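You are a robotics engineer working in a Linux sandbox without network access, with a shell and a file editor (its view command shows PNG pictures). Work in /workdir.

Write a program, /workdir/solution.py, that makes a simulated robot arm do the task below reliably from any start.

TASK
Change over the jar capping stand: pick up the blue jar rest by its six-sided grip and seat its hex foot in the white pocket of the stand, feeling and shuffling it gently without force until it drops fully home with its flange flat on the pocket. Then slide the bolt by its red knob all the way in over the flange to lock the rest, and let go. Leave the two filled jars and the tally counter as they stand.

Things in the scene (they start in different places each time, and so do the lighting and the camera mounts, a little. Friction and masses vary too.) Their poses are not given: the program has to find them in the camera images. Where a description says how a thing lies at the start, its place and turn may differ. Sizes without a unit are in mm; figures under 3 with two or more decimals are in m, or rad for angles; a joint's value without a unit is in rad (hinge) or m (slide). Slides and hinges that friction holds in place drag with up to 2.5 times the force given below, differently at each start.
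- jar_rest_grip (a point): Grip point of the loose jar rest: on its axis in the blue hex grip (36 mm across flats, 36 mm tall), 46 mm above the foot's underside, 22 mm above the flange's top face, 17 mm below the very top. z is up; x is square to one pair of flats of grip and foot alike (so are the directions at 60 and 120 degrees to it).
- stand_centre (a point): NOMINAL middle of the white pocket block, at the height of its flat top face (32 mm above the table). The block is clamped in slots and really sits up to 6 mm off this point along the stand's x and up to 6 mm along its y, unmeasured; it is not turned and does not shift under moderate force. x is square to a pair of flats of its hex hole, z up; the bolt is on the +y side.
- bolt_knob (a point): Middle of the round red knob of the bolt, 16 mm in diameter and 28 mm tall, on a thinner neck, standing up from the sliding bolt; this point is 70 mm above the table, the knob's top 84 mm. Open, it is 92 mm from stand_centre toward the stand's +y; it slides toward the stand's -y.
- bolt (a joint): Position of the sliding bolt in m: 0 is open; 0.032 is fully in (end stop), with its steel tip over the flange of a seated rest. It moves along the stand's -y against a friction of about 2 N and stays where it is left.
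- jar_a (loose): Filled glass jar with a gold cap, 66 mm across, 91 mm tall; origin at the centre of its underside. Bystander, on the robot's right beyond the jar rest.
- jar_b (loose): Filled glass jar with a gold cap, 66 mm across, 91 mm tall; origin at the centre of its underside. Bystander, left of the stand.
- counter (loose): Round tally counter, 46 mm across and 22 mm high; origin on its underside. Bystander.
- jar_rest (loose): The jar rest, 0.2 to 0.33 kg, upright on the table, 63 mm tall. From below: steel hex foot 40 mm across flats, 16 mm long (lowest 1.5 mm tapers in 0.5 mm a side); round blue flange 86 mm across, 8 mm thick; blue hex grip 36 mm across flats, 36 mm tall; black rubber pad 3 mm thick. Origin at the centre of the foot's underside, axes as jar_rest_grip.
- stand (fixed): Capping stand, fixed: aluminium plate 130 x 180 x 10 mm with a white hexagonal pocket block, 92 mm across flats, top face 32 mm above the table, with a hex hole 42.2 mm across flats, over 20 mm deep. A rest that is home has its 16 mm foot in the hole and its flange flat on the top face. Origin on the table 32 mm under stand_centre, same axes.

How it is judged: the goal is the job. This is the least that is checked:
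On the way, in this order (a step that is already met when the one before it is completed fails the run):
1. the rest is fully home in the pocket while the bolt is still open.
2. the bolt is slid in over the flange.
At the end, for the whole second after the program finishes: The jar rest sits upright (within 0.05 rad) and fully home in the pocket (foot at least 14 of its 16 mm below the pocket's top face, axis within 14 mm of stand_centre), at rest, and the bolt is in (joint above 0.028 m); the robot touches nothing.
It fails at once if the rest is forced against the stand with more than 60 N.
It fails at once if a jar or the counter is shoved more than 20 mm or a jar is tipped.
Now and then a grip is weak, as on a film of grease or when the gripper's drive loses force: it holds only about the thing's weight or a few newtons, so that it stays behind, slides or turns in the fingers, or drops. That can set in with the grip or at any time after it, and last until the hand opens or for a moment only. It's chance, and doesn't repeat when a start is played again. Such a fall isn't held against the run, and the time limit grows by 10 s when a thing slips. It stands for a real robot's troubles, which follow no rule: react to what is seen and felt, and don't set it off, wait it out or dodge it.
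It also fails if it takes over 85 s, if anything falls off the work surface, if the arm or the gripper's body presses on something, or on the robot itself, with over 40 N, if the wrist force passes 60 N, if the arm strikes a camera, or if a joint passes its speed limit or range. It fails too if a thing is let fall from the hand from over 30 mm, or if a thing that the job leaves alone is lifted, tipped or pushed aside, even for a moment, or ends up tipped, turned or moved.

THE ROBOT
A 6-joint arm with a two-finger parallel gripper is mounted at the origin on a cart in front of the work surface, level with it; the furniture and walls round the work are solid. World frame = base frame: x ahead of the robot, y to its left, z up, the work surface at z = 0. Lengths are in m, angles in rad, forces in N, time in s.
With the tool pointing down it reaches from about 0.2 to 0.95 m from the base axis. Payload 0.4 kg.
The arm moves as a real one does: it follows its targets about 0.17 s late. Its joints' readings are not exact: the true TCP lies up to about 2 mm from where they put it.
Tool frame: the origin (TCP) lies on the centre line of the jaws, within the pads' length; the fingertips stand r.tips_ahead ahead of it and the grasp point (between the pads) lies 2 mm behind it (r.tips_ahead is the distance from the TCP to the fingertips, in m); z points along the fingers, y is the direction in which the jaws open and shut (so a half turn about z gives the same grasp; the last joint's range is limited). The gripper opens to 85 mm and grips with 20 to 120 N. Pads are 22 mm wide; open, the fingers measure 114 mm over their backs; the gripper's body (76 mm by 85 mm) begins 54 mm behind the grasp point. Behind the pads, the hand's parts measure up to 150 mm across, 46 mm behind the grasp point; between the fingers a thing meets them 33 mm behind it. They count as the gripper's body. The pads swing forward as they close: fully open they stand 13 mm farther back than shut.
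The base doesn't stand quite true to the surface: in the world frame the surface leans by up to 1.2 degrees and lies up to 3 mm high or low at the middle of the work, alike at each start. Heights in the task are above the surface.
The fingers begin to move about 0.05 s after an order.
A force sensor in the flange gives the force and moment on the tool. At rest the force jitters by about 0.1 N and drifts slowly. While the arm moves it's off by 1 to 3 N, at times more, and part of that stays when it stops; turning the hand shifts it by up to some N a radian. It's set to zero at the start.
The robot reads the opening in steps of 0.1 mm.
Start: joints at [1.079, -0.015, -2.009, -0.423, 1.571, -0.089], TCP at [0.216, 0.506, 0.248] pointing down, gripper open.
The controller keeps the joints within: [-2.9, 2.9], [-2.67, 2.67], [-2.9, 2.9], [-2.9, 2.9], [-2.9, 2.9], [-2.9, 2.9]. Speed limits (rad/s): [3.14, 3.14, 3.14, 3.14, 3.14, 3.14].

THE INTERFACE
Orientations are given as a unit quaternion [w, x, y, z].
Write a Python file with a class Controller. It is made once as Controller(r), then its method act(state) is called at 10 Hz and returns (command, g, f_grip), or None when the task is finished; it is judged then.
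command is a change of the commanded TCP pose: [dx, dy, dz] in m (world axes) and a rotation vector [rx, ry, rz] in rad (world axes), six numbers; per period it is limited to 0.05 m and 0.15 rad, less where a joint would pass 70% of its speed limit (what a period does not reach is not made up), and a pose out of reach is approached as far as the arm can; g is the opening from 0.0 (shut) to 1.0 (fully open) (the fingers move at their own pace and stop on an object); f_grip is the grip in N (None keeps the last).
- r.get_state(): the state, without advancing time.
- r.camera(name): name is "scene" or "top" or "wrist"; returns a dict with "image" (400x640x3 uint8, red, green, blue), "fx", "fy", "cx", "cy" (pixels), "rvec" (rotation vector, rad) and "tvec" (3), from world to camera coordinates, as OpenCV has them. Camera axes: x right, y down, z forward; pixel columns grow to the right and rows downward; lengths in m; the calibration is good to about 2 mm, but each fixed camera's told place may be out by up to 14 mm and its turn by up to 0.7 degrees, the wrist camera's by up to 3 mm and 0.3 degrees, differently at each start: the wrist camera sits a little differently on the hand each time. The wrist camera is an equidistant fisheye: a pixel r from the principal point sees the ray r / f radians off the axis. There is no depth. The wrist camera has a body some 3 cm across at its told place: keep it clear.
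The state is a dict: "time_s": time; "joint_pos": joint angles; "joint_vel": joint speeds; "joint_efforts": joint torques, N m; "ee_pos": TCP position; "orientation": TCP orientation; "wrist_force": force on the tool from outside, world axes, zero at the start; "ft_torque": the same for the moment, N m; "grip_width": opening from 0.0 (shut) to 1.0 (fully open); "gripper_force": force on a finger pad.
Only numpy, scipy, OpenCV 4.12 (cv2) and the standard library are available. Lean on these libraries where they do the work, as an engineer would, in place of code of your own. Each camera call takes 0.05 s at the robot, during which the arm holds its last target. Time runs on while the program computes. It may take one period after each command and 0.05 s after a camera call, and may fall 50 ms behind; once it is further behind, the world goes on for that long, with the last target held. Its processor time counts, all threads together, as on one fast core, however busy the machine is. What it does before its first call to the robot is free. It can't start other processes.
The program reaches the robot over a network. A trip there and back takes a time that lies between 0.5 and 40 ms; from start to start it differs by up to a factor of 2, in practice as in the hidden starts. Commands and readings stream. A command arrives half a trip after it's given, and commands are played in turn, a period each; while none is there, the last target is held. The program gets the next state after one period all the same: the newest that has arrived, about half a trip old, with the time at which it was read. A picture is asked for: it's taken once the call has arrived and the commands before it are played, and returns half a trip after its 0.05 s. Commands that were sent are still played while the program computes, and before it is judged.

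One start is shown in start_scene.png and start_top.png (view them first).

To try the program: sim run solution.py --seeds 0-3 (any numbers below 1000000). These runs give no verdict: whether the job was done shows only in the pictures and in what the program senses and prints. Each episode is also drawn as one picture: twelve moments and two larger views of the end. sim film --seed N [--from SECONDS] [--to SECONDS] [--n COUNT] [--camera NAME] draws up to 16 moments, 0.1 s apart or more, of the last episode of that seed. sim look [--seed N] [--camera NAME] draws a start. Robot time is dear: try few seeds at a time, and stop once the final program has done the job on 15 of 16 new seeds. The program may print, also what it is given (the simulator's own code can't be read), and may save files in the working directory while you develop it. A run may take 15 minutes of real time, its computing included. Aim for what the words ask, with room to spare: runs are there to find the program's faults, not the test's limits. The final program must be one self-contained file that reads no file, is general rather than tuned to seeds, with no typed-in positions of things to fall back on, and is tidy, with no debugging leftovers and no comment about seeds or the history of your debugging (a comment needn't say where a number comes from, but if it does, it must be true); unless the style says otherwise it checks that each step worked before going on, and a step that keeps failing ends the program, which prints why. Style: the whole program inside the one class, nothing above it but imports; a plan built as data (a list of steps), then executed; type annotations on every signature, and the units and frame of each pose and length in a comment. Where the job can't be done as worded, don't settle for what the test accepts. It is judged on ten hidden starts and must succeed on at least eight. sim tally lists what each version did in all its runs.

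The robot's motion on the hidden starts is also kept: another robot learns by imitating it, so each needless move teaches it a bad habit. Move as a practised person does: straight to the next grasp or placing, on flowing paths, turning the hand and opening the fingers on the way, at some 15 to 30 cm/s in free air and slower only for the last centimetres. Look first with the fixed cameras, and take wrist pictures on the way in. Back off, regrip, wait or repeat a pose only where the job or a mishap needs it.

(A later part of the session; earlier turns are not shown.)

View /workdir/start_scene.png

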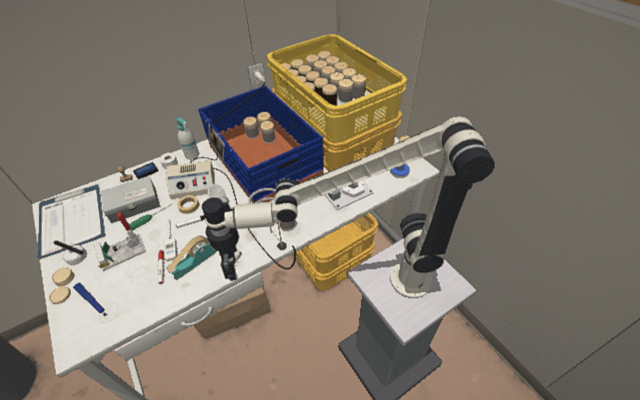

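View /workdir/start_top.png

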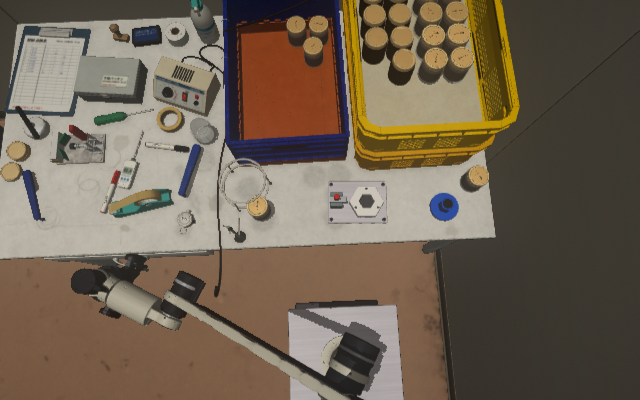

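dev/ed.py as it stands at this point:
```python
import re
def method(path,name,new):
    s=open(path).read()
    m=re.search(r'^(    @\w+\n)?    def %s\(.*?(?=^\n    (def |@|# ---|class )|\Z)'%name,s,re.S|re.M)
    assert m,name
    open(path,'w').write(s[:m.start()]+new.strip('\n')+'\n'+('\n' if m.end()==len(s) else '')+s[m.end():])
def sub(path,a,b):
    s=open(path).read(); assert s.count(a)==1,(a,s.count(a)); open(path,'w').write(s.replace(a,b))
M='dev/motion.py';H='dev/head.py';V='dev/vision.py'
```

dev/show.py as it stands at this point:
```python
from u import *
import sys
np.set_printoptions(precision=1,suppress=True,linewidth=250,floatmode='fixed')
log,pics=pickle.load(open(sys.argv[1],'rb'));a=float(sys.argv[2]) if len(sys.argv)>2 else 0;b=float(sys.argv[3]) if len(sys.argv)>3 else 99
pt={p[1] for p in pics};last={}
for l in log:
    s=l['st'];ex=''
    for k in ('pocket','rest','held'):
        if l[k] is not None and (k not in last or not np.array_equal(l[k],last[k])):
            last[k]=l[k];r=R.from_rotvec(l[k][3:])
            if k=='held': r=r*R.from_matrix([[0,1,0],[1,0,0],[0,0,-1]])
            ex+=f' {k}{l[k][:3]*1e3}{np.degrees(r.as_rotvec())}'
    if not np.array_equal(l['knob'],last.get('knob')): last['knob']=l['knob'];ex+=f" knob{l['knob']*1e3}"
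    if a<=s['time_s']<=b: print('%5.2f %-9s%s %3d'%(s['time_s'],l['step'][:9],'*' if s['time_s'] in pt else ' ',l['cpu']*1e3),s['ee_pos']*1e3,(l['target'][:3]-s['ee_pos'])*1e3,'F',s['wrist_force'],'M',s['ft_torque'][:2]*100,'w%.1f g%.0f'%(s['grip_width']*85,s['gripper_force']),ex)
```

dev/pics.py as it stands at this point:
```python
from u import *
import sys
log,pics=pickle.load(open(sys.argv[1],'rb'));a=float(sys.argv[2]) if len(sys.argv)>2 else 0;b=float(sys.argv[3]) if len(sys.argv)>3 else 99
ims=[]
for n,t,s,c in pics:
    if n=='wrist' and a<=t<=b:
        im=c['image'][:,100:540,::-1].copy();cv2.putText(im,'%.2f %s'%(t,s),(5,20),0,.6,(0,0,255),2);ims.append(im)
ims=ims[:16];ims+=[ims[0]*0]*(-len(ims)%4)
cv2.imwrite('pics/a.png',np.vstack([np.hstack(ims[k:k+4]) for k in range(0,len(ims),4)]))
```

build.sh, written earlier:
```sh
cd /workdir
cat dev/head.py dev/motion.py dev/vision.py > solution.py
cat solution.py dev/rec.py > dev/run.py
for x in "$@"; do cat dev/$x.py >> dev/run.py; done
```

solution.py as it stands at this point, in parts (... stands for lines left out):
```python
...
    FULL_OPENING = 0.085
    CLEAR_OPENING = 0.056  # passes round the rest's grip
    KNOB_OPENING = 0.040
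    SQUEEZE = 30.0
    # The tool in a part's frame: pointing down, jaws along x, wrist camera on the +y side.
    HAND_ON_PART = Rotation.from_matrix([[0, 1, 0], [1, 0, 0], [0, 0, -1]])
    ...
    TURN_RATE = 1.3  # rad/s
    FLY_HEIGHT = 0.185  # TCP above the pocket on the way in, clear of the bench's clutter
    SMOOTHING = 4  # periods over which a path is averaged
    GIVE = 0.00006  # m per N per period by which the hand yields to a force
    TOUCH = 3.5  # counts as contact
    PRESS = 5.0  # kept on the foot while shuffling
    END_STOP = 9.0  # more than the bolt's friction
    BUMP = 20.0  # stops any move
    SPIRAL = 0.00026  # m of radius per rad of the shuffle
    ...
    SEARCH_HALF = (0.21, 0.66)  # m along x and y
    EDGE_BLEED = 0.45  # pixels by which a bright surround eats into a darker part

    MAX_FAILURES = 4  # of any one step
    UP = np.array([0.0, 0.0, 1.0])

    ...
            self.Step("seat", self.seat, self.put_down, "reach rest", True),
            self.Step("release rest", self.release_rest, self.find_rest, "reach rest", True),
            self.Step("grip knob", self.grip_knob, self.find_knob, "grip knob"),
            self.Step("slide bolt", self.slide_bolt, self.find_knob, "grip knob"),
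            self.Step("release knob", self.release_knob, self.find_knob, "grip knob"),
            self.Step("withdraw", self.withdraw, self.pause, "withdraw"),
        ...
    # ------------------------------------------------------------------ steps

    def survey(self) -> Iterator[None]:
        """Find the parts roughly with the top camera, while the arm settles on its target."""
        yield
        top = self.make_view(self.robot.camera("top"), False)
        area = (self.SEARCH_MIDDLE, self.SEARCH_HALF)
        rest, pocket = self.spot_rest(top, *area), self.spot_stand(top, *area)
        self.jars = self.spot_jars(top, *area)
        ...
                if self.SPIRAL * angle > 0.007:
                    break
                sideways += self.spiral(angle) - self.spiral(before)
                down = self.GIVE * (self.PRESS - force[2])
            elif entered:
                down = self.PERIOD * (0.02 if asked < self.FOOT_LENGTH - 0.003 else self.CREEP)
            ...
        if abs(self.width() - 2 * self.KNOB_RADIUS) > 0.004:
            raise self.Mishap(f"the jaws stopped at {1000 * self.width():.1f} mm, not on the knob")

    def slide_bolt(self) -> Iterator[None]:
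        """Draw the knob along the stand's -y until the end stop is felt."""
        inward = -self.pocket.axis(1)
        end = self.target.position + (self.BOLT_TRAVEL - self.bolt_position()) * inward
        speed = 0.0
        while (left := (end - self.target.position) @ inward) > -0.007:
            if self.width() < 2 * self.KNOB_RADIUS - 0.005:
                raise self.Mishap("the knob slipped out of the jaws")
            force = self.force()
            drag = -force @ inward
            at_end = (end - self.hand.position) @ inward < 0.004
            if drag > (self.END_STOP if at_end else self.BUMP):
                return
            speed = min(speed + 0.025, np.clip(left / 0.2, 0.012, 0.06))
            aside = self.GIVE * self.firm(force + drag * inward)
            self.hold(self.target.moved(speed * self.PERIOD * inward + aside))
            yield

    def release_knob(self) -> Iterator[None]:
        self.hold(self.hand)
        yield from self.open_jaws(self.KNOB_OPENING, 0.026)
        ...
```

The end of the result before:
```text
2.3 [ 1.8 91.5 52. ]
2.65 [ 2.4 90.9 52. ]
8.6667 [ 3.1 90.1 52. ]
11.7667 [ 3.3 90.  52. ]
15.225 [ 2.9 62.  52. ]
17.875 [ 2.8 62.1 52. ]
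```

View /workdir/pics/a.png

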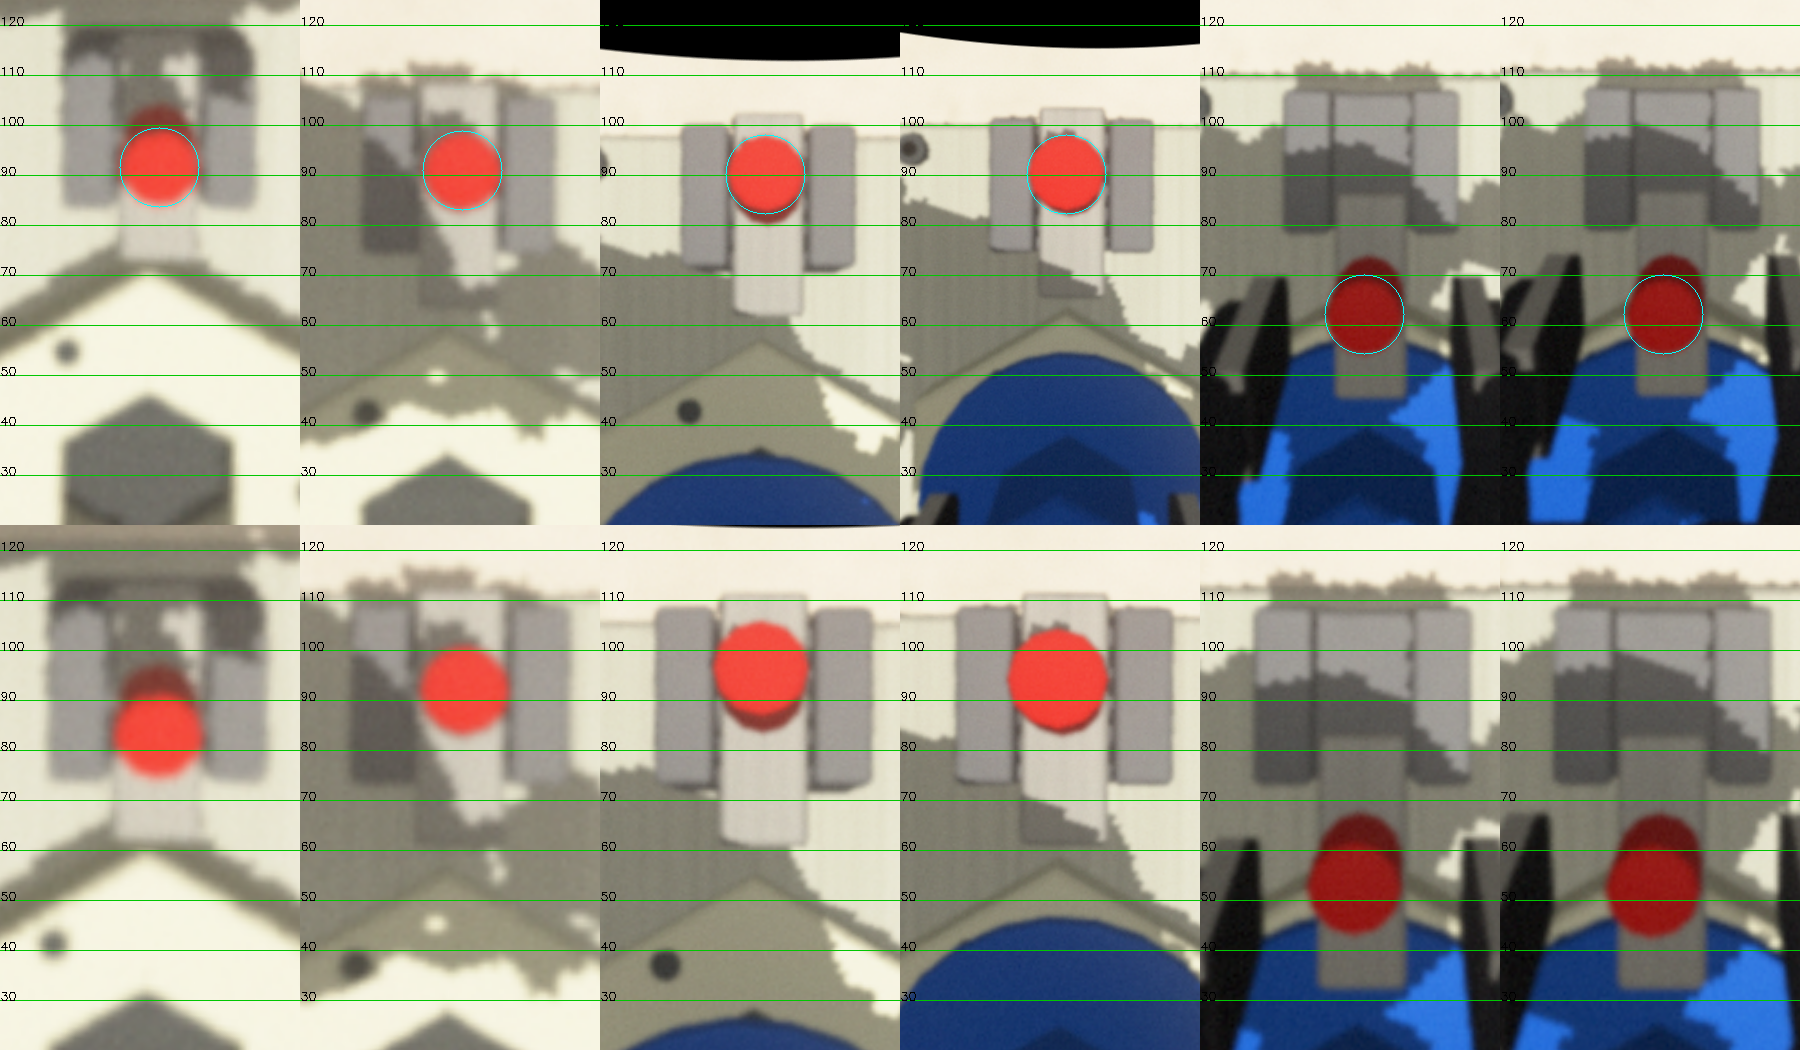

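```bash
cd /workdir; cat > dev/e2.py <<'E'
from ed import *
sub(M,'''while the arm settles on its target."""
        yield
''','''while the arm settles on its target."""
        self.hold(self.target.moved(0.0005 * self.UP))  # a first move takes up the arm's sag
        yield
''')
method(M,'slide_bolt','''
    def slide_bolt(self) -> Iterator[None]:
        """Draw the knob along the stand's -y until the end stop is felt."""
        inward = -self.pocket.axis(1)
        end = self.target.position + (self.BOLT_TRAVEL - self.bolt_position()) * inward
        speed = 0.0
        while (left := (end - self.target.position) @ inward) > -0.02:  # the arm is springy
            if self.width() < 2 * self.KNOB_RADIUS - 0.005:
                raise self.Mishap("the knob slipped out of the jaws")
            force = self.force()
            drag = -force @ inward
            at_end = (end - self.hand.position) @ inward < 0.004
            if drag > (self.END_STOP if at_end else self.BUMP):
                return
            speed = min(speed + 0.025, np.clip(left / 0.15, 0.02, 0.06))
            aside = self.GIVE * self.firm(force + drag * inward)
            self.hold(self.target.moved(speed * self.PERIOD * inward + aside))
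            yield
''')
sub(H,'GIVE = 0.00006','GIVE = 0.000025')
sub(H,'END_STOP = 9.0','END_STOP = 16.0')
sub(H,'SQUEEZE = 30.0','SQUEEZE = 25.0')
sub(H,'MAX_FAILURES = 4','MAX_FAILURES = 0')
sub(M,'down = self.GIVE * (self.PRESS - force[2])','down = 2 * self.GIVE * (self.PRESS - force[2])')
E
python3 dev/e2.py && sh dev/build.sh && sim run dev/run.py --seeds 8 | tee /tmp/o; f=$(grep -o 'data/run.*pkl' /tmp/o); python3 dev/show.py $f | awk 'NR<8 || NR>25'; python3 dev/pics.py $f 2
```

View /workdir/pics/a.png

```text
seed 8: ran (20.99 s)
  peaks (forces smoothed over 0.04 s; joint_speed as a share of its limit): {'wrist_N': 44.51, 'joint_speed': 0.41}
  printed:
    19.6 s, release knob: the bolt is only 28.8 mm in
    Giving up: 'release knob' keeps failing.
    data/run_184100.pkl
seed 8 drawn, picture: /workdir/pics/film_7_8.png
1 run
 0.00 survey       0 [213.7 504.5 245.7] [0.0 0.0 0.5] F [0.0 0.0 0.0] M [-0.4  0.2] w85.0 g0  knob[0.0 0.0 0.0]
 0.10 survey   * 217 [213.7 504.6 245.8] [ 0.0 -0.0  0.4] F [-0.2 -0.3 -0.2] M [-0.3  0.4] w85.0 g0  pocket[441.0 -12.0  32.0][ 0.0  0.0 14.9] rest[ 480.0 -396.0    0.0][0.0 0.0 0.0]
 0.25 survey       1 [213.7 504.5 246.0] [0.0 0.0 0.2] F [ 0.4 -0.2 -0.0] M [ 0.1 -0.2] w85.0 g0 
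 0.35 reach res*  21 [213.8 504.7 246.2] [ 3.2 -6.4  0.0] F [ 0.2 -0.3 -0.0] M [-0.5  1.0] w85.0 g0 
 0.50 reach res    0 [214.5 505.1 247.6] [  8.3 -20.1  -2.2] F [ 0.4  0.8 -1.5] M [3.1 2.2] w85.0 g0 
 0.60 reach res    0 [217.6 502.6 250.5] [ 13.9 -37.5  -6.2] F [-0.1  1.5 -0.6] M [4.9 0.0] w85.0 g0 
 0.70 reach res    0 [222.2 492.8 250.1] [ 20.9 -54.2  -7.2] F [0.7 1.2 0.0] M [3.0 1.7] w85.0 g0 
 2.65 reach res    1 [433.8  -2.3 218.3] [ 11.7 -54.6 -12.5] F [ 3.1 -0.5 -1.4] M [0.2 0.1] w85.0 g0 
 2.75 reach res    0 [439.2 -21.6 215.4] [  8.4 -57.7 -15.2] F [ 1.3 -0.0 -1.1] M [ 0.8 -0.9] w85.0 g0 
 2.85 reach res* 105 [443.8 -41.5 211.2] [  6.0 -60.2 -16.7] F [ 3.1 -1.5 -0.8] M [ 6.5 -2.9] w85.0 g0  pocket[438.6  -5.5  36.3][ 0.0  0.0 11.4]
 3.01 reach res    0 [447.2 -72.3 204.3] [  4.6 -51.8 -15.5] F [ 3.0 -1.0 -0.2] M [2.2 0.1] w85.0 g0 
 3.11 reach res    0 [449.4 -89.0 200.1] [  4.5 -57.5 -16.9] F [ 3.5 -2.8  1.0] M [-0.1  0.5] w85.0 g0 
 3.21 reach res    0 [ 451.6 -109.4  195.0] [  4.5 -59.6 -17.5] F [4.7 1.1 0.8] M [-0.2  0.5] w85.0 g0 
 3.31 reach res    0 [ 453.7 -131.1  189.7] [  4.5 -60.2 -17.7] F [ 3.4 -0.1 -0.5] M [1.7 0.0] w85.0 g0 
 3.41 reach res    0 [ 455.7 -153.7  184.2] [  4.6 -60.0 -17.9] F [ 3.8 -0.9  0.8] M [-0.3 -0.5] w85.0 g0 
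 3.51 reach res    0 [ 457.5 -176.8  178.6] [  5.0 -59.4 -18.0] F [ 3.1 -0.2 -0.9] M [0.7 0.4] w85.0 g0 
 3.61 reach res    1 [ 459.2 -200.1  173.1] [  5.4 -58.5 -18.1] F [2.6 0.4 0.8] M [ 1.1 -0.2] w85.0 g0 
 3.71 reach res    1 [ 461.2 -222.6  167.6] [  5.5 -58.4 -18.2] F [ 5.0 -1.7  0.8] M [ 1.2 -0.3] w85.0 g0 
 3.81 reach res    0 [ 463.1 -245.0  162.0] [  5.7 -58.3 -18.3] F [ 4.1 -1.0 -1.1] M [ 0.5 -0.0] w85.0 g0 
 3.91 reach res    1 [ 465.2 -267.4  156.5] [  5.7 -58.4 -18.4] F [ 5.8 -0.5 -0.6] M [ 0.4 -0.2] w85.0 g0 
 4.01 reach res*  66 [ 467.2 -289.8  150.9] [  5.6 -54.3 -17.4] F [2.5 0.5 0.1] M [-0.3  0.1] w85.0 g0  rest[ 479.6 -390.0    2.4][  0.0   0.0 -20.9]
 4.16 reach res    0 [ 469.6 -318.4  143.6] [  4.9 -40.2 -13.5] F [ 2.9 -0.2 -0.6] M [0.1 0.5] w85.0 g0 
 4.26 reach res    1 [ 471.8 -334.0  139.6] [  4.0 -34.9 -11.6] F [ 4.2 -0.4 -1.1] M [-1.5  0.5] w79.4 g0 
 4.36 reach res*  52 [ 473.9 -348.6  135.6] [  3.1 -26.5  -8.7] F [ 2.6 -0.0 -0.9] M [-2.5 -0.1] w65.9 g0  rest[ 479.8 -388.9    2.7][  0.0   0.0 -21.2]
 4.51 reach res    0 [ 475.8 -364.2  131.7] [  2.3 -16.7  -6.2] F [ 3.0 -1.4  0.4] M [-1.3  0.1] w55.9 g0 
 4.61 reach res    0 [ 476.9 -370.8  130.3] [  2.1 -14.3  -8.9] F [1.7 0.1 1.4] M [-0.3  0.6] w55.9 g0 
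 4.71 reach res*  50 [ 478.0 -376.8  128.9] [  1.4 -10.7 -14.4] F [ 1.1  0.9 -0.5] M [-0.9 -0.4] w55.9 g0  rest[ 479.6 -387.3    4.1][  0.0   0.0 -21.2]
 4.86 reach res    0 [ 479.3 -383.1  125.0] [  0.4  -5.4 -20.1] F [1.9 0.7 1.4] M [0.1 0.2] w55.9 g0 
 4.96 reach res    0 [ 480.0 -385.8  120.5] [ -0.3  -2.3 -27.4] F [-1.1  1.7  0.7] M [-1.0  0.9] w55.9 g0 
 5.06 reach res*  51 [ 480.8 -387.9  113.3] [ -1.2   0.2 -31.2] F [-0.2  0.2  0.6] M [-0.3  1.7] w55.9 g0  rest[ 479.6 -387.0    3.9][  0.0   0.0 -21.3]
 5.21 reach res    0 [ 482.0 -389.0  101.0] [ -2.4   1.6 -28.8] F [0.2 0.4 0.3] M [-0.6  0.5] w55.9 g0 
 5.31 reach res    1 [ 481.7 -388.5   91.5] [ -2.1   1.4 -28.2] F [-0.1  0.3 -0.2] M [ 0.0 -0.4] w55.9 g0 
 5.41 reach res    0 [ 481.1 -387.9   81.2] [ -1.5   0.9 -24.0] F [ 0.3 -0.3  0.2] M [-1.2  1.6] w55.9 g0 
 5.51 reach res    0 [ 480.8 -387.3   71.6] [ -1.2   0.3 -18.5] F [ 0.4  0.6 -0.7] M [ 0.1 -0.2] w55.9 g0 
 5.61 reach res    0 [ 480.8 -386.7   64.0] [ -1.2  -0.2 -13.0] F [ 0.3 -0.4 -0.6] M [ 0.3 -0.4] w55.9 g0 
 5.71 reach res    0 [ 480.9 -386.4   58.6] [-1.3 -0.6 -7.8] F [ 0.2 -0.0 -1.2] M [ 0.5 -0.3] w55.9 g0 
 5.81 reach res    0 [ 481.0 -386.1   55.3] [-1.4 -0.8 -4.5] F [1.1 0.5 0.1] M [-0.2  0.5] w55.9 g0 
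 5.91 reach res    0 [ 481.1 -386.0   53.9] [-1.6 -0.9 -3.1] F [0.1 0.1 0.1] M [-0.0  0.6] w55.9 g0 
 6.01 reach res    0 [ 481.3 -386.0   53.5] [-1.7 -1.0 -2.6] F [ 0.3 -0.2  0.6] M [-0.3  1.4] w55.9 g0 
 6.11 reach res    0 [ 481.3 -386.0   53.3] [-1.7 -1.0 -2.5] F [ 0.2 -0.6  0.6] M [-0.7  1.1] w55.9 g0 
 6.21 reach res    0 [ 481.3 -385.9   53.2] [-1.7 -1.0 -2.4] F [ 0.2 -0.6  0.5] M [-0.8  0.7] w55.9 g0 
 6.31 reach res    0 [ 481.2 -385.9   53.2] [-1.7 -1.1 -2.3] F [ 0.5 -0.4  0.2] M [-1.0  0.8] w55.9 g0 
 6.41 grip rest    0 [ 481.2 -385.9   53.1] [-1.6 -1.1 -2.3] F [ 0.3 -0.3  0.5] M [-0.9  0.8] w55.9 g0 
 6.51 grip rest    0 [ 481.2 -385.9   53.1] [-1.6 -1.1 -2.2] F [ 0.6 -0.6  0.2] M [-0.8  0.1] w50.1 g0 
 6.61 grip rest    0 [ 481.2 -385.9   53.2] [-1.7 -1.0 -2.3] F [ 0.7 -1.7  6.1] M [-8.9  2.3] w35.4 g19 
 6.71 carry    *  36 [ 481.4 -386.0   53.3] [-1.8 -0.9  0.3] F [ 0.5 -0.0  1.0] M [8.5 9.6] w35.4 g28  held[-2.8 -1.3 48.4][-0.0 -1.0 -0.0]
 6.86 carry        1 [ 481.4 -386.0   53.3] [-1.7 -0.9  5.8] F [ 0.4 -0.4  0.9] M [0.9 3.3] w35.4 g28 
 6.96 carry        0 [ 480.9 -385.6   53.3] [-1.1 -1.2 14.1] F [ 0.6 -0.1 -0.8] M [-7.2 -2.0] w35.4 g28 
 7.06 carry        0 [ 480.0 -384.7   55.5] [ 0.0 -2.0 22.9] F [ 0.5  0.8 -4.0] M [-0.8 -0.2] w35.4 g28 
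 7.16 carry    *  38 [ 479.4 -384.0   61.8] [ 0.8 -2.6 27.6] F [ 0.5  0.3 -2.7] M [-0.8  0.1] w35.4 g28  held[-2.8 -1.3 48.5][-0.0 -1.0 -0.0]
 7.32 carry        0 [ 480.4 -384.7   75.8] [ 0.0 -1.9 24.6] F [ 1.4 -0.1 -4.1] M [-1.7 -1.2] w35.4 g28 
 7.42 carry        0 [ 480.8 -384.8   84.8] [-0.2 -1.6 26.6] F [-0.8  0.5 -3.4] M [0.1 1.0] w35.4 g28 
 7.52 carry    *  35 [ 481.4 -385.2   95.6] [-0.7 -1.2 26.8] F [ 0.8  0.6 -1.3] M [-1.5  1.1] w35.4 g28  held[-2.8 -1.3 48.6][ 0.0 -0.9 -0.0]
 7.67 carry        0 [ 482.2 -385.5  110.3] [-1.3 -0.7 23.1] F [-0.1  0.7 -2.5] M [-1.1 -0.3] w35.4 g28 
 7.77 carry        0 [ 482.0 -385.1  118.6] [-0.9 -1.0 25.8] F [ 0.6  2.0 -2.7] M [0.3 0.3] w35.4 g28 
 7.87 carry    *  34 [ 482.3 -385.2  128.9] [-1.4  2.3 24.5] F [ 0.6  1.4 -2.4] M [-0.2  0.3] w35.4 g28  held[-2.8 -1.3 48.7][ 0.0 -0.9 -0.0]
 8.02 carry        1 [ 482.8 -385.1  143.3] [-2.7 10.0 16.4] F [ 0.1  0.7 -1.8] M [-3.7 -0.4] w35.4 g28 
 8.12 carry        1 [ 482.3 -382.7  150.5] [-3.5 19.8 12.8] F [-1.1  0.5 -2.5] M [-3.4  1.7] w35.4 g28 
 8.22 carry    *  33 [ 483.2 -378.4  159.3] [-6.1 32.1  4.7] F [-0.7 -1.9 -1.5] M [-7.2 -2.3] w35.4 g28  held[-2.8 -1.3 48.8][-0.0 -0.8 -0.0]
 8.37 carry        0 [ 482.2 -365.7  165.8] [-7.1 37.2 -1.8] F [ 0.8  0.9 -3.2] M [-1.9 -2.9] w35.4 g28 
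 8.47 carry        0 [ 480.2 -353.3  166.4] [-7.1 42.7 -2.4] F [ 1.6  0.6 -3.3] M [-5.8  0.7] w35.4 g28 
 8.57 carry    *  34 [ 477.9 -337.0  166.1] [-6.8 44.3 -2.1] F [-0.4 -0.6 -3.8] M [-1.2  0.4] w35.4 g28  held[-2.8 -1.3 48.9][-0.0 -0.8 -0.0]
 8.72 carry        0 [ 476.5 -313.0  166.1] [-7.4 38.2 -2.0] F [ 2.7  0.3 -3.2] M [ 0.1 -2.2] w35.4 g28 
 8.82 carry        0 [ 474.5 -299.3  166.3] [-7.4 42.4 -2.3] F [ 2.4  1.8 -4.1] M [ 0.3 -1.8] w35.4 g28 
 8.92 carry    *  32 [ 471.6 -284.5  166.4] [-6.4 45.5 -2.3] F [ 3.2  1.1 -2.8] M [ 0.4 -1.7] w35.4 g28  held[-2.8 -1.3 48.8][-0.0 -0.8 -0.0]
 9.07 carry        0 [ 470.4 -259.7  166.4] [-7.3 38.6 -2.3] F [ 2.6 -0.5 -1.1] M [0.7 1.1] w35.4 g28 
 9.17 carry        0 [ 467.9 -246.8  166.5] [-6.8 43.6 -2.4] F [ 1.6 -0.8 -2.1] M [ 0.1 -1.8] w35.4 g28 
 9.27 carry    *  34 [ 465.7 -231.0  166.5] [-6.6 45.7 -2.4] F [ 0.8  1.6 -3.2] M [ 1.2 -1.6] w35.4 g28  held[-2.8 -1.3 48.7][ 0.0 -0.8 -0.0]
 9.42 carry        0 [ 464.5 -206.1  166.5] [-7.3 38.7 -2.4] F [ 1.9 -0.1 -4.2] M [ 1.2 -1.3] w35.4 g28 
 9.52 carry        0 [ 462.2 -193.4  166.7] [-7.0 43.9 -2.6] F [ 0.9  1.1 -3.1] M [ 1.4 -1.8] w35.4 g28 
 9.62 carry    *  27 [ 460.4 -177.5  166.9] [-7.1 45.6 -3.6] F [ 2.7 -1.0 -1.7] M [ 0.2 -1.3] w35.4 g28  held[-2.8 -1.3 48.7][ 0.0 -0.9 -0.0]
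 9.78 carry        0 [ 458.6 -151.5  166.5] [-7.2 36.7 -6.5] F [ 3.9  0.0 -1.3] M [ 9.7 -7.9] w35.4 g28 
 9.88 carry        2 [ 456.1 -140.1  165.9] [ -6.5  41.5 -11.4] F [ 3.3 -1.1 -1.6] M [-0.0 -4.2] w35.4 g28 
 9.97 carry    * 116 [ 453.9 -124.2  163.2] [ -5.9  41.4 -16.5] F [ 2.3 -1.5 -2.5] M [-0.8  0.2] w35.4 g28  pocket[439.1  -4.5  38.2][ 0.0  0.0 11.2] held[-2.9 -1.3 48.7][-0.0 -0.9 -0.0]
10.12 carry        0 [ 452.3 -100.8  157.6] [ -5.9  33.3 -20.3] F [ 3.5  1.4 -2.1] M [19.7 -8.9] w35.4 g28 
10.22 carry    * 115 [450.6 -90.2 152.7] [ -5.8  38.1 -24.6] F [ 3.4 -0.9 -2.5] M [2.2 0.8] w35.4 g28  pocket[438.9  -4.4  37.8][ 0.0  0.0 11.3] held[-2.9 -1.3 48.7][ 0.0 -0.9 -0.0]
10.38 carry        0 [449.1 -69.4 143.1] [ -5.8  32.8 -24.1] F [ 4.1  1.7 -2.4] M [28.8 -7.1] w35.4 g28 
10.47 carry    * 111 [447.7 -59.2 135.8] [ -5.9  37.1 -25.8] F [ 3.6  0.4 -3.1] M [ 1.6 -1.3] w35.4 g28  pocket[438.6  -4.2  36.8][ 0.0  0.0 11.3] held[-2.8 -1.3 48.7][ 0.0 -0.9 -0.0]
10.62 carry        0 [445.7 -38.7 124.1] [ -5.1  27.1 -21.9] F [ 3.8  1.3 -1.0] M [18.6 -2.7] w35.4 g28 
10.72 carry        0 [444.6 -28.8 117.1] [ -4.7  24.0 -21.2] F [ 3.6 -0.7 -2.6] M [ 1.3 -0.7] w35.4 g28 
10.82 carry    *  43 [443.1 -18.9 109.3] [ -3.6  17.0 -17.6] F [ 3.2 -0.6 -2.5] M [0.6 0.1] w35.4 g28  held[-2.8 -1.3 48.6][ 0.0 -0.9 -0.0]
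10.97 carry        0 [441.8  -5.0 100.3] [ -2.4   3.1 -10.7] F [ 2.0  2.4 -2.3] M [31.7 -4.7] w35.4 g28 
11.07 carry        2 [441.4  -2.7  96.5] [-1.9  0.8 -7.9] F [ 3.1 -0.9 -3.1] M [0.0 1.1] w35.4 g28 
11.18 carry    *  27 [441.2  -1.5  93.6] [-1.7 -0.4 -5.1] F [ 2.9  0.6 -3.2] M [ 2.1 -0.5] w35.4 g28  held[-2.8 -1.3 48.6][-0.0 -0.9 -0.0]
11.32 seat         0 [441.1  -1.3  91.4] [-1.9 -0.8 -3.8] F [ 3.2  0.2 -3.0] M [-1.0 -0.1] w35.4 g28 
11.43 seat         0 [441.2  -1.8  91.0] [-2.3 -0.3 -4.3] F [ 3.1  0.4 -3.0] M [-0.9 -0.5] w35.4 g28 
11.53 seat         0 [441.0  -2.3  90.3] [-2.5  0.2 -4.5] F [ 3.9 -0.5 -3.1] M [ 2.0 -0.8] w35.4 g28 
11.62 seat         0 [440.7  -1.9  89.5] [-2.4 -0.2 -4.6] F [ 3.8 -0.4 -3.2] M [ 2.0 -0.4] w35.4 g28 
11.72 seat     *  37 [440.3  -1.7  88.6] [-2.2 -0.5 -4.6] F [ 3.6 -0.7 -2.7] M [-3.4  0.1] w35.4 g28  held[-2.8 -1.3 48.6][ 0.0 -0.8 -0.0]
11.88 seat         0 [439.9  -1.3  87.3] [-1.9 -1.1 -4.2] F [ 3.2 -0.8 -2.2] M [-2.0  0.5] w35.4 g28 
11.98 seat         0 [439.8  -1.2  86.7] [-1.9 -1.4 -4.5] F [ 3.6 -0.7 -2.2] M [-2.6  0.2] w35.4 g28 
12.08 seat         0 [439.7  -1.2  85.8] [-1.8 -1.6 -4.5] F [ 3.3 -0.8 -2.9] M [-2.4  0.3] w35.4 g28 
12.18 seat         0 [439.6  -1.2  84.9] [-1.7 -1.8 -4.5] F [ 2.9 -0.7 -2.6] M [-2.1 -0.7] w35.4 g28 
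12.28 seat     *  33 [439.5  -1.2  84.0] [-1.7 -2.0 -4.5] F [ 3.0 -0.4 -1.9] M [-2.3  0.2] w35.4 g28  held[-2.8 -1.3 48.6][-0.0 -0.8 -0.0]
12.43 seat         0 [439.5  -1.2  82.9] [-1.6 -2.0 -5.4] F [ 3.2 -0.8 -1.9] M [-2.1  0.6] w35.4 g28 
12.53 seat         0 [439.7  -1.4  82.2] [-1.8 -1.7 -6.7] F [ 2.5 -0.8 -0.2] M [ 2.1 13.4] w35.4 g28 
12.63 seat         1 [440.4  -1.7  81.8] [-2.6 -1.3 -5.8] F [-5.0 -0.3 11.8] M [ 23.0 171.2] w35.4 g29 
12.73 seat         0 [442.1  -1.5  82.0] [-4.3 -1.3 -5.5] F [ 0.9 -0.7 11.2] M [ 7.8 41.1] w35.4 g29 
12.83 seat     *  30 [442.5  -1.5  82.0] [-5.1 -1.3 -5.0] F [ 1.1 -0.7 11.9] M [ 6.5 40.0] w35.4 g29  held[-2.8 -1.3 48.6][ 0.0 -0.8 -0.0]
12.98 seat         0 [442.6  -1.5  82.0] [-5.6 -1.5 -4.6] F [ 1.1 -0.6 11.2] M [ 6.1 30.4] w35.4 g29 
13.08 seat         1 [442.6  -1.5  82.0] [-5.7 -2.1 -4.2] F [ 1.4 -0.9 10.7] M [ 6.2 28.8] w35.4 g29 
13.18 seat         0 [442.5  -1.5  82.1] [-5.3 -2.7 -4.1] F [ 4.9 -0.7  5.5] M [ -2.1 -36.2] w35.4 g29 
13.28 seat         0 [442.2  -1.4  82.1] [-4.2 -3.1 -4.1] F [ 5.1 -0.0  4.2] M [  0.3 -41.9] w35.4 g28 
13.38 seat     *  36 [442.0  -1.6  82.1] [-3.2 -2.6 -3.9] F [ 4.9 -0.5  4.9] M [  7.4 -38.9] w35.4 g28  held[-2.7 -1.3 48.6][ 0.0 -0.7 -0.0]
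13.53 seat         1 [442.0  -1.6  82.1] [-2.6 -1.7 -3.7] F [ 5.3 -0.6  5.8] M [  6.5 -44.4] w35.4 g28 
13.63 seat         0 [442.1  -1.6  82.1] [-2.9 -0.6 -3.5] F [ 4.5 -0.4  5.3] M [  6.5 -25.2] w35.4 g28 
13.73 seat         0 [442.1  -1.5  82.1] [-3.8  0.1 -3.4] F [ 3.5 -0.3  4.7] M [ -0.3 -14.8] w35.4 g28 
13.83 seat         0 [442.1  -1.5  82.1] [-4.9  0.2 -3.3] F [ 4.2 -0.3  5.0] M [ -1.6 -20.5] w35.4 g28 
13.93 seat     *  38 [442.1  -1.4  82.2] [-5.9 -0.4 -3.2] F [ 5.0 -0.1  4.5] M [ -2.8 -40.6] w35.4 g28  held[-2.7 -1.3 48.6][-0.0 -0.7 -0.0]
14.08 seat         0 [441.3  -1.1  82.2] [-5.7 -1.5 -3.2] F [4.1 0.3 2.8] M [ -1.8 -35.3] w35.4 g28 
14.18 seat         0 [440.1  -0.8  82.1] [-4.7 -2.9 -3.0] F [ 4.9 -0.8  3.9] M [ -1.6 -36.4] w35.4 g28 
14.28 seat         1 [439.0  -1.5  82.1] [-3.3 -3.4 -2.9] F [ 6.2 -1.4  3.4] M [-11.0 -61.7] w35.4 g28 
14.38 seat         0 [437.7  -2.6  81.4] [-1.1 -3.1 -2.4] F [ 8.0 -2.9 -1.1] M [-69.6 -85.1] w35.4 g28 
14.48 seat     *  23 [437.5  -3.2  81.3] [ 0.2 -3.1 -2.4] F [ 8.9 -1.6 -1.1] M [ -30.1 -105.7] w35.4 g28  held[-2.8 -1.3 48.6][ 0.0 -0.8 -0.0]
14.63 seat         0 [437.5  -3.5  81.2] [ 1.5 -2.8 -2.5] F [ 8.7 -0.7 -1.0] M [-10.5 -97.6] w35.4 g28 
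14.73 seat         0 [437.6  -3.6  80.8] [ 2.5 -2.3 -2.3] F [ 8.7 -1.2 -1.5] M [ -12.3 -103.6] w35.4 g28 
14.83 seat         0 [437.9  -3.8  79.8] [ 2.2 -2.1 -3.3] F [ 6.5 -0.2 -3.0] M [ -2.1 -67.9] w35.4 g28 
14.93 seat         0 [438.2  -4.0  78.6] [ 2.0 -2.0 -4.2] F [ 4.5 -0.0 -3.0] M [  5.1 -28.5] w35.4 g28 
15.03 seat     *  33 [438.5  -4.2  77.1] [ 1.7 -1.7 -4.6] F [ 3.0 -0.2 -2.4] M [ 0.7 -1.9] w35.4 g28  held[-2.8 -1.3 48.6][ 0.0 -0.8 -0.0]
15.18 seat         0 [439.8  -4.8  75.7] [ 0.4 -1.1 -4.1] F [ 2.8 -0.4 -2.4] M [1.4 7.4] w35.4 g28 
15.28 seat         0 [440.4  -4.3  74.6] [-0.2 -1.6 -3.9] F [ 2.2  0.6 -1.8] M [ 3.3 33.4] w35.4 g28 
15.38 seat         0 [440.4  -4.2  73.4] [-0.3 -1.8 -3.6] F [-0.7  0.6 -1.9] M [11.5 82.4] w35.4 g28 
15.48 seat         0 [440.5  -4.2  72.4] [-0.5 -1.8 -3.6] F [-3.2  0.8 -1.0] M [ 14.8 138.0] w35.4 g28 
15.58 seat     *  32 [440.6  -4.2  71.5] [-0.7 -1.7 -3.6] F [-4.7  1.4 -0.8] M [ 21.5 167.7] w35.4 g28  held[-2.8 -1.3 48.7][ 0.0 -0.8 -0.0]
15.74 seat         0 [440.6  -4.2  70.4] [-0.9 -1.7 -3.3] F [-5.1  0.9 -1.1] M [ 23.4 181.0] w35.4 g28 
15.84 seat         1 [440.6  -4.2  69.7] [-1.0 -1.7 -3.5] F [-5.1  0.7 -0.7] M [ 22.0 178.3] w35.4 g28 
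15.94 seat         0 [440.5  -4.2  69.0] [-1.1 -1.7 -3.7] F [-4.2  1.0 -0.4] M [ 21.9 171.4] w35.4 g28 
16.04 seat         0 [440.5  -4.2  68.2] [-1.2 -1.7 -3.8] F [-4.6  0.6 -0.9] M [ 21.9 165.5] w35.4 g28 
16.14 seat     *  34 [440.5  -4.2  67.4] [-1.3 -1.7 -3.9] F [-4.3  0.7 -1.3] M [ 20.9 160.4] w35.4 g28  held[-2.8 -1.3 48.7][-0.0 -0.8 -0.0]
16.29 release r    0 [440.5  -4.1  66.6] [0.0 0.0 0.0] F [-8.5  1.6  5.3] M [ 31.7 251.2] w35.4 g28  rest[439.5  -6.3  17.9][ 0.2  0.2 11.3]
16.39 release r    0 [442.2  -3.6  67.6] [-1.7 -0.5 -1.0] F [ 2.9 -0.2  1.2] M [ 0.8 -1.4] w41.3 g0 
16.49 grip knob*  70 [442.7  -5.2  68.0] [-3.0  4.4  0.4] F [ 2.8  0.7 -0.2] M [0.5 0.0] w55.2 g0  rest[439.1  -5.9  17.7][ 0.0  0.0 15.0] knob[417.5  84.7  88.8]
16.64 grip knob    0 [442.2  -4.5  68.3] [-4.0 10.0  3.8] F [ 3.4 -0.1 -0.7] M [-1.9  0.5] w55.9 g0 
16.74 grip knob    0 [441.5  -1.9  69.6] [-5.7 17.0  7.4] F [ 3.7 -0.1 -0.6] M [-2.4 -1.3] w55.9 g0 
16.84 grip knob    0 [440.4   3.2  72.4] [-7.7 24.6  9.4] F [ 3.2 -1.5 -0.9] M [-3.3 -0.2] w55.9 g0 
16.94 grip knob    0 [438.7  11.3  76.6] [-9.1 29.2  8.1] F [ 3.8  0.1 -0.5] M [-4.2 -1.6] w55.9 g0 
17.04 grip knob    0 [436.6  22.1  81.3] [-10.0  31.1   4.4] F [ 3.2 -0.1  0.6] M [-4.9 -1.9] w55.9 g0 
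17.14 grip knob    0 [434.5  34.0  85.6] [-11.0  31.4  -0.3] F [ 3.6  0.7 -0.3] M [-6.5 -2.5] w55.9 g0 
17.24 grip knob    0 [432.7  46.4  88.6] [-11.4  28.2  -3.6] F [ 3.0 -0.9  1.1] M [-8.3 -3.8] w55.9 g0 
17.34 grip knob    0 [429.9  58.6  89.5] [-10.1  22.1  -4.7] F [ 3.8 -0.2 -0.9] M [-9.5 -4.1] w50.1 g0 
17.44 grip knob    0 [426.7  69.1  89.0] [-7.6 14.3 -4.3] F [ 3.0 -1.0 -0.9] M [-11.8  -2.9] w40.1 g0 
17.54 grip knob    0 [423.8  77.6  88.1] [-4.6  5.9 -3.4] F [ 2.7 -1.3 -1.4] M [-11.7  -3.4] w40.0 g0 
17.64 grip knob    0 [422.0  82.5  87.5] [-2.8  1.0 -2.8] F [ 2.5 -1.3 -1.4] M [-13.2  -4.0] w40.0 g0 
17.74 grip knob    0 [421.2  84.2  87.2] [-2.1 -0.7 -2.6] F [ 2.9  0.1 -2.2] M [-12.8  -5.3] w40.0 g0 
17.84 grip knob    0 [421.0  84.6  87.1] [-1.8 -1.1 -2.5] F [ 3.2 -0.7 -2.2] M [-13.7  -5.3] w34.2 g0 
17.94 grip knob    0 [419.5  84.2  86.3] [-0.4 -0.7 -1.7] F [-25.1  -7.5  25.0] M [-12.9 556.9] w19.5 g15 
18.04 grip knob    0 [417.5  83.7  85.7] [ 1.6 -0.2 -1.0] F [-25.6  -6.7  26.5] M [-12.5 567.1] w14.8 g28 
18.14 slide bol    0 [417.5  83.7  85.7] [ 1.5 -2.8 -0.4] F [-24.6  -6.2  24.7] M [ -3.9 546.9] w14.8 g28 
18.24 slide bol    0 [417.5  83.7  85.8] [ 1.9 -7.8  0.1] F [-22.7  -5.8  22.7] M [ -5.0 521.8] w14.8 g28 
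18.34 slide bol    0 [417.3  83.6  85.9] [  2.8 -13.7   0.3] F [-15.1  -3.9  13.8] M [-10.4 368.0] w14.8 g27 
18.44 slide bol    0 [417.2  82.7  86.1] [  3.9 -18.7   0.2] F [-5.3  2.8  4.0] M [ 63.9 187.6] w14.8 g26 
18.54 slide bol    0 [417.9  78.4  86.2] [  4.4 -20.3   0.1] F [ 3.5  4.1 -1.2] M [61.8 18.9] w14.8 g25 
18.64 slide bol    0 [419.0  72.9  86.3] [  4.2 -19.0  -0.0] F [ 6.4  5.3 -5.5] M [ 56.8 -29.7] w14.8 g25 
18.74 slide bol    0 [420.1  67.2  86.4] [  3.7 -15.3  -0.3] F [ 8.7  5.6 -9.4] M [ 47.5 -88.0] w14.8 g25 
18.84 slide bol    0 [421.0  62.4  86.6] [  3.4 -12.4  -0.7] F [ 11.6   6.5 -13.7] M [  34.2 -151.8] w14.8 g25 
18.94 slide bol    0 [421.7  59.2  86.5] [  3.3 -11.1  -1.0] F [ 10.3   6.1 -13.0] M [  35.4 -129.6] w14.8 g25 
19.04 slide bol    0 [422.2  56.8  86.5] [  3.2 -10.6  -1.1] F [ 6.8  4.4 -8.2] M [ 42.6 -57.7] w14.8 g25 
19.14 slide bol    0 [422.8  54.6  86.4] [  3.1 -10.4  -1.0] F [ 2.6  3.6 -3.6] M [50.3 15.5] w14.8 g25 
19.24 slide bol    0 [423.2  53.1  86.4] [  3.0 -10.9  -0.9] F [-2.6  8.9  1.0] M [141.2 119.8] w14.8 g26 
19.34 slide bol    0 [423.2  53.0  86.3] [  3.3 -12.8  -0.8] F [-4.4 12.5  3.9] M [225.7 163.2] w14.8 g26 
19.44 release k    0 [423.2  52.9  86.3] [0.0 0.0 0.0] F [-5.5 16.7  5.0] M [295.3 178.5] w14.8 g26 
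19.54 release k    0 [424.1  46.0  86.1] [-0.9  6.9  0.2] F [ 5.7  0.5 -0.7] M [-3.6 -8.4] w20.8 g0 
19.64 release k*  28 [424.9  49.7  87.2] [-1.6  3.2 -0.9] F [ 2.7  2.3 -1.0] M [ 1.3 -4.4] w35.4 g0  knob[421.6  56.1  88.8]
```

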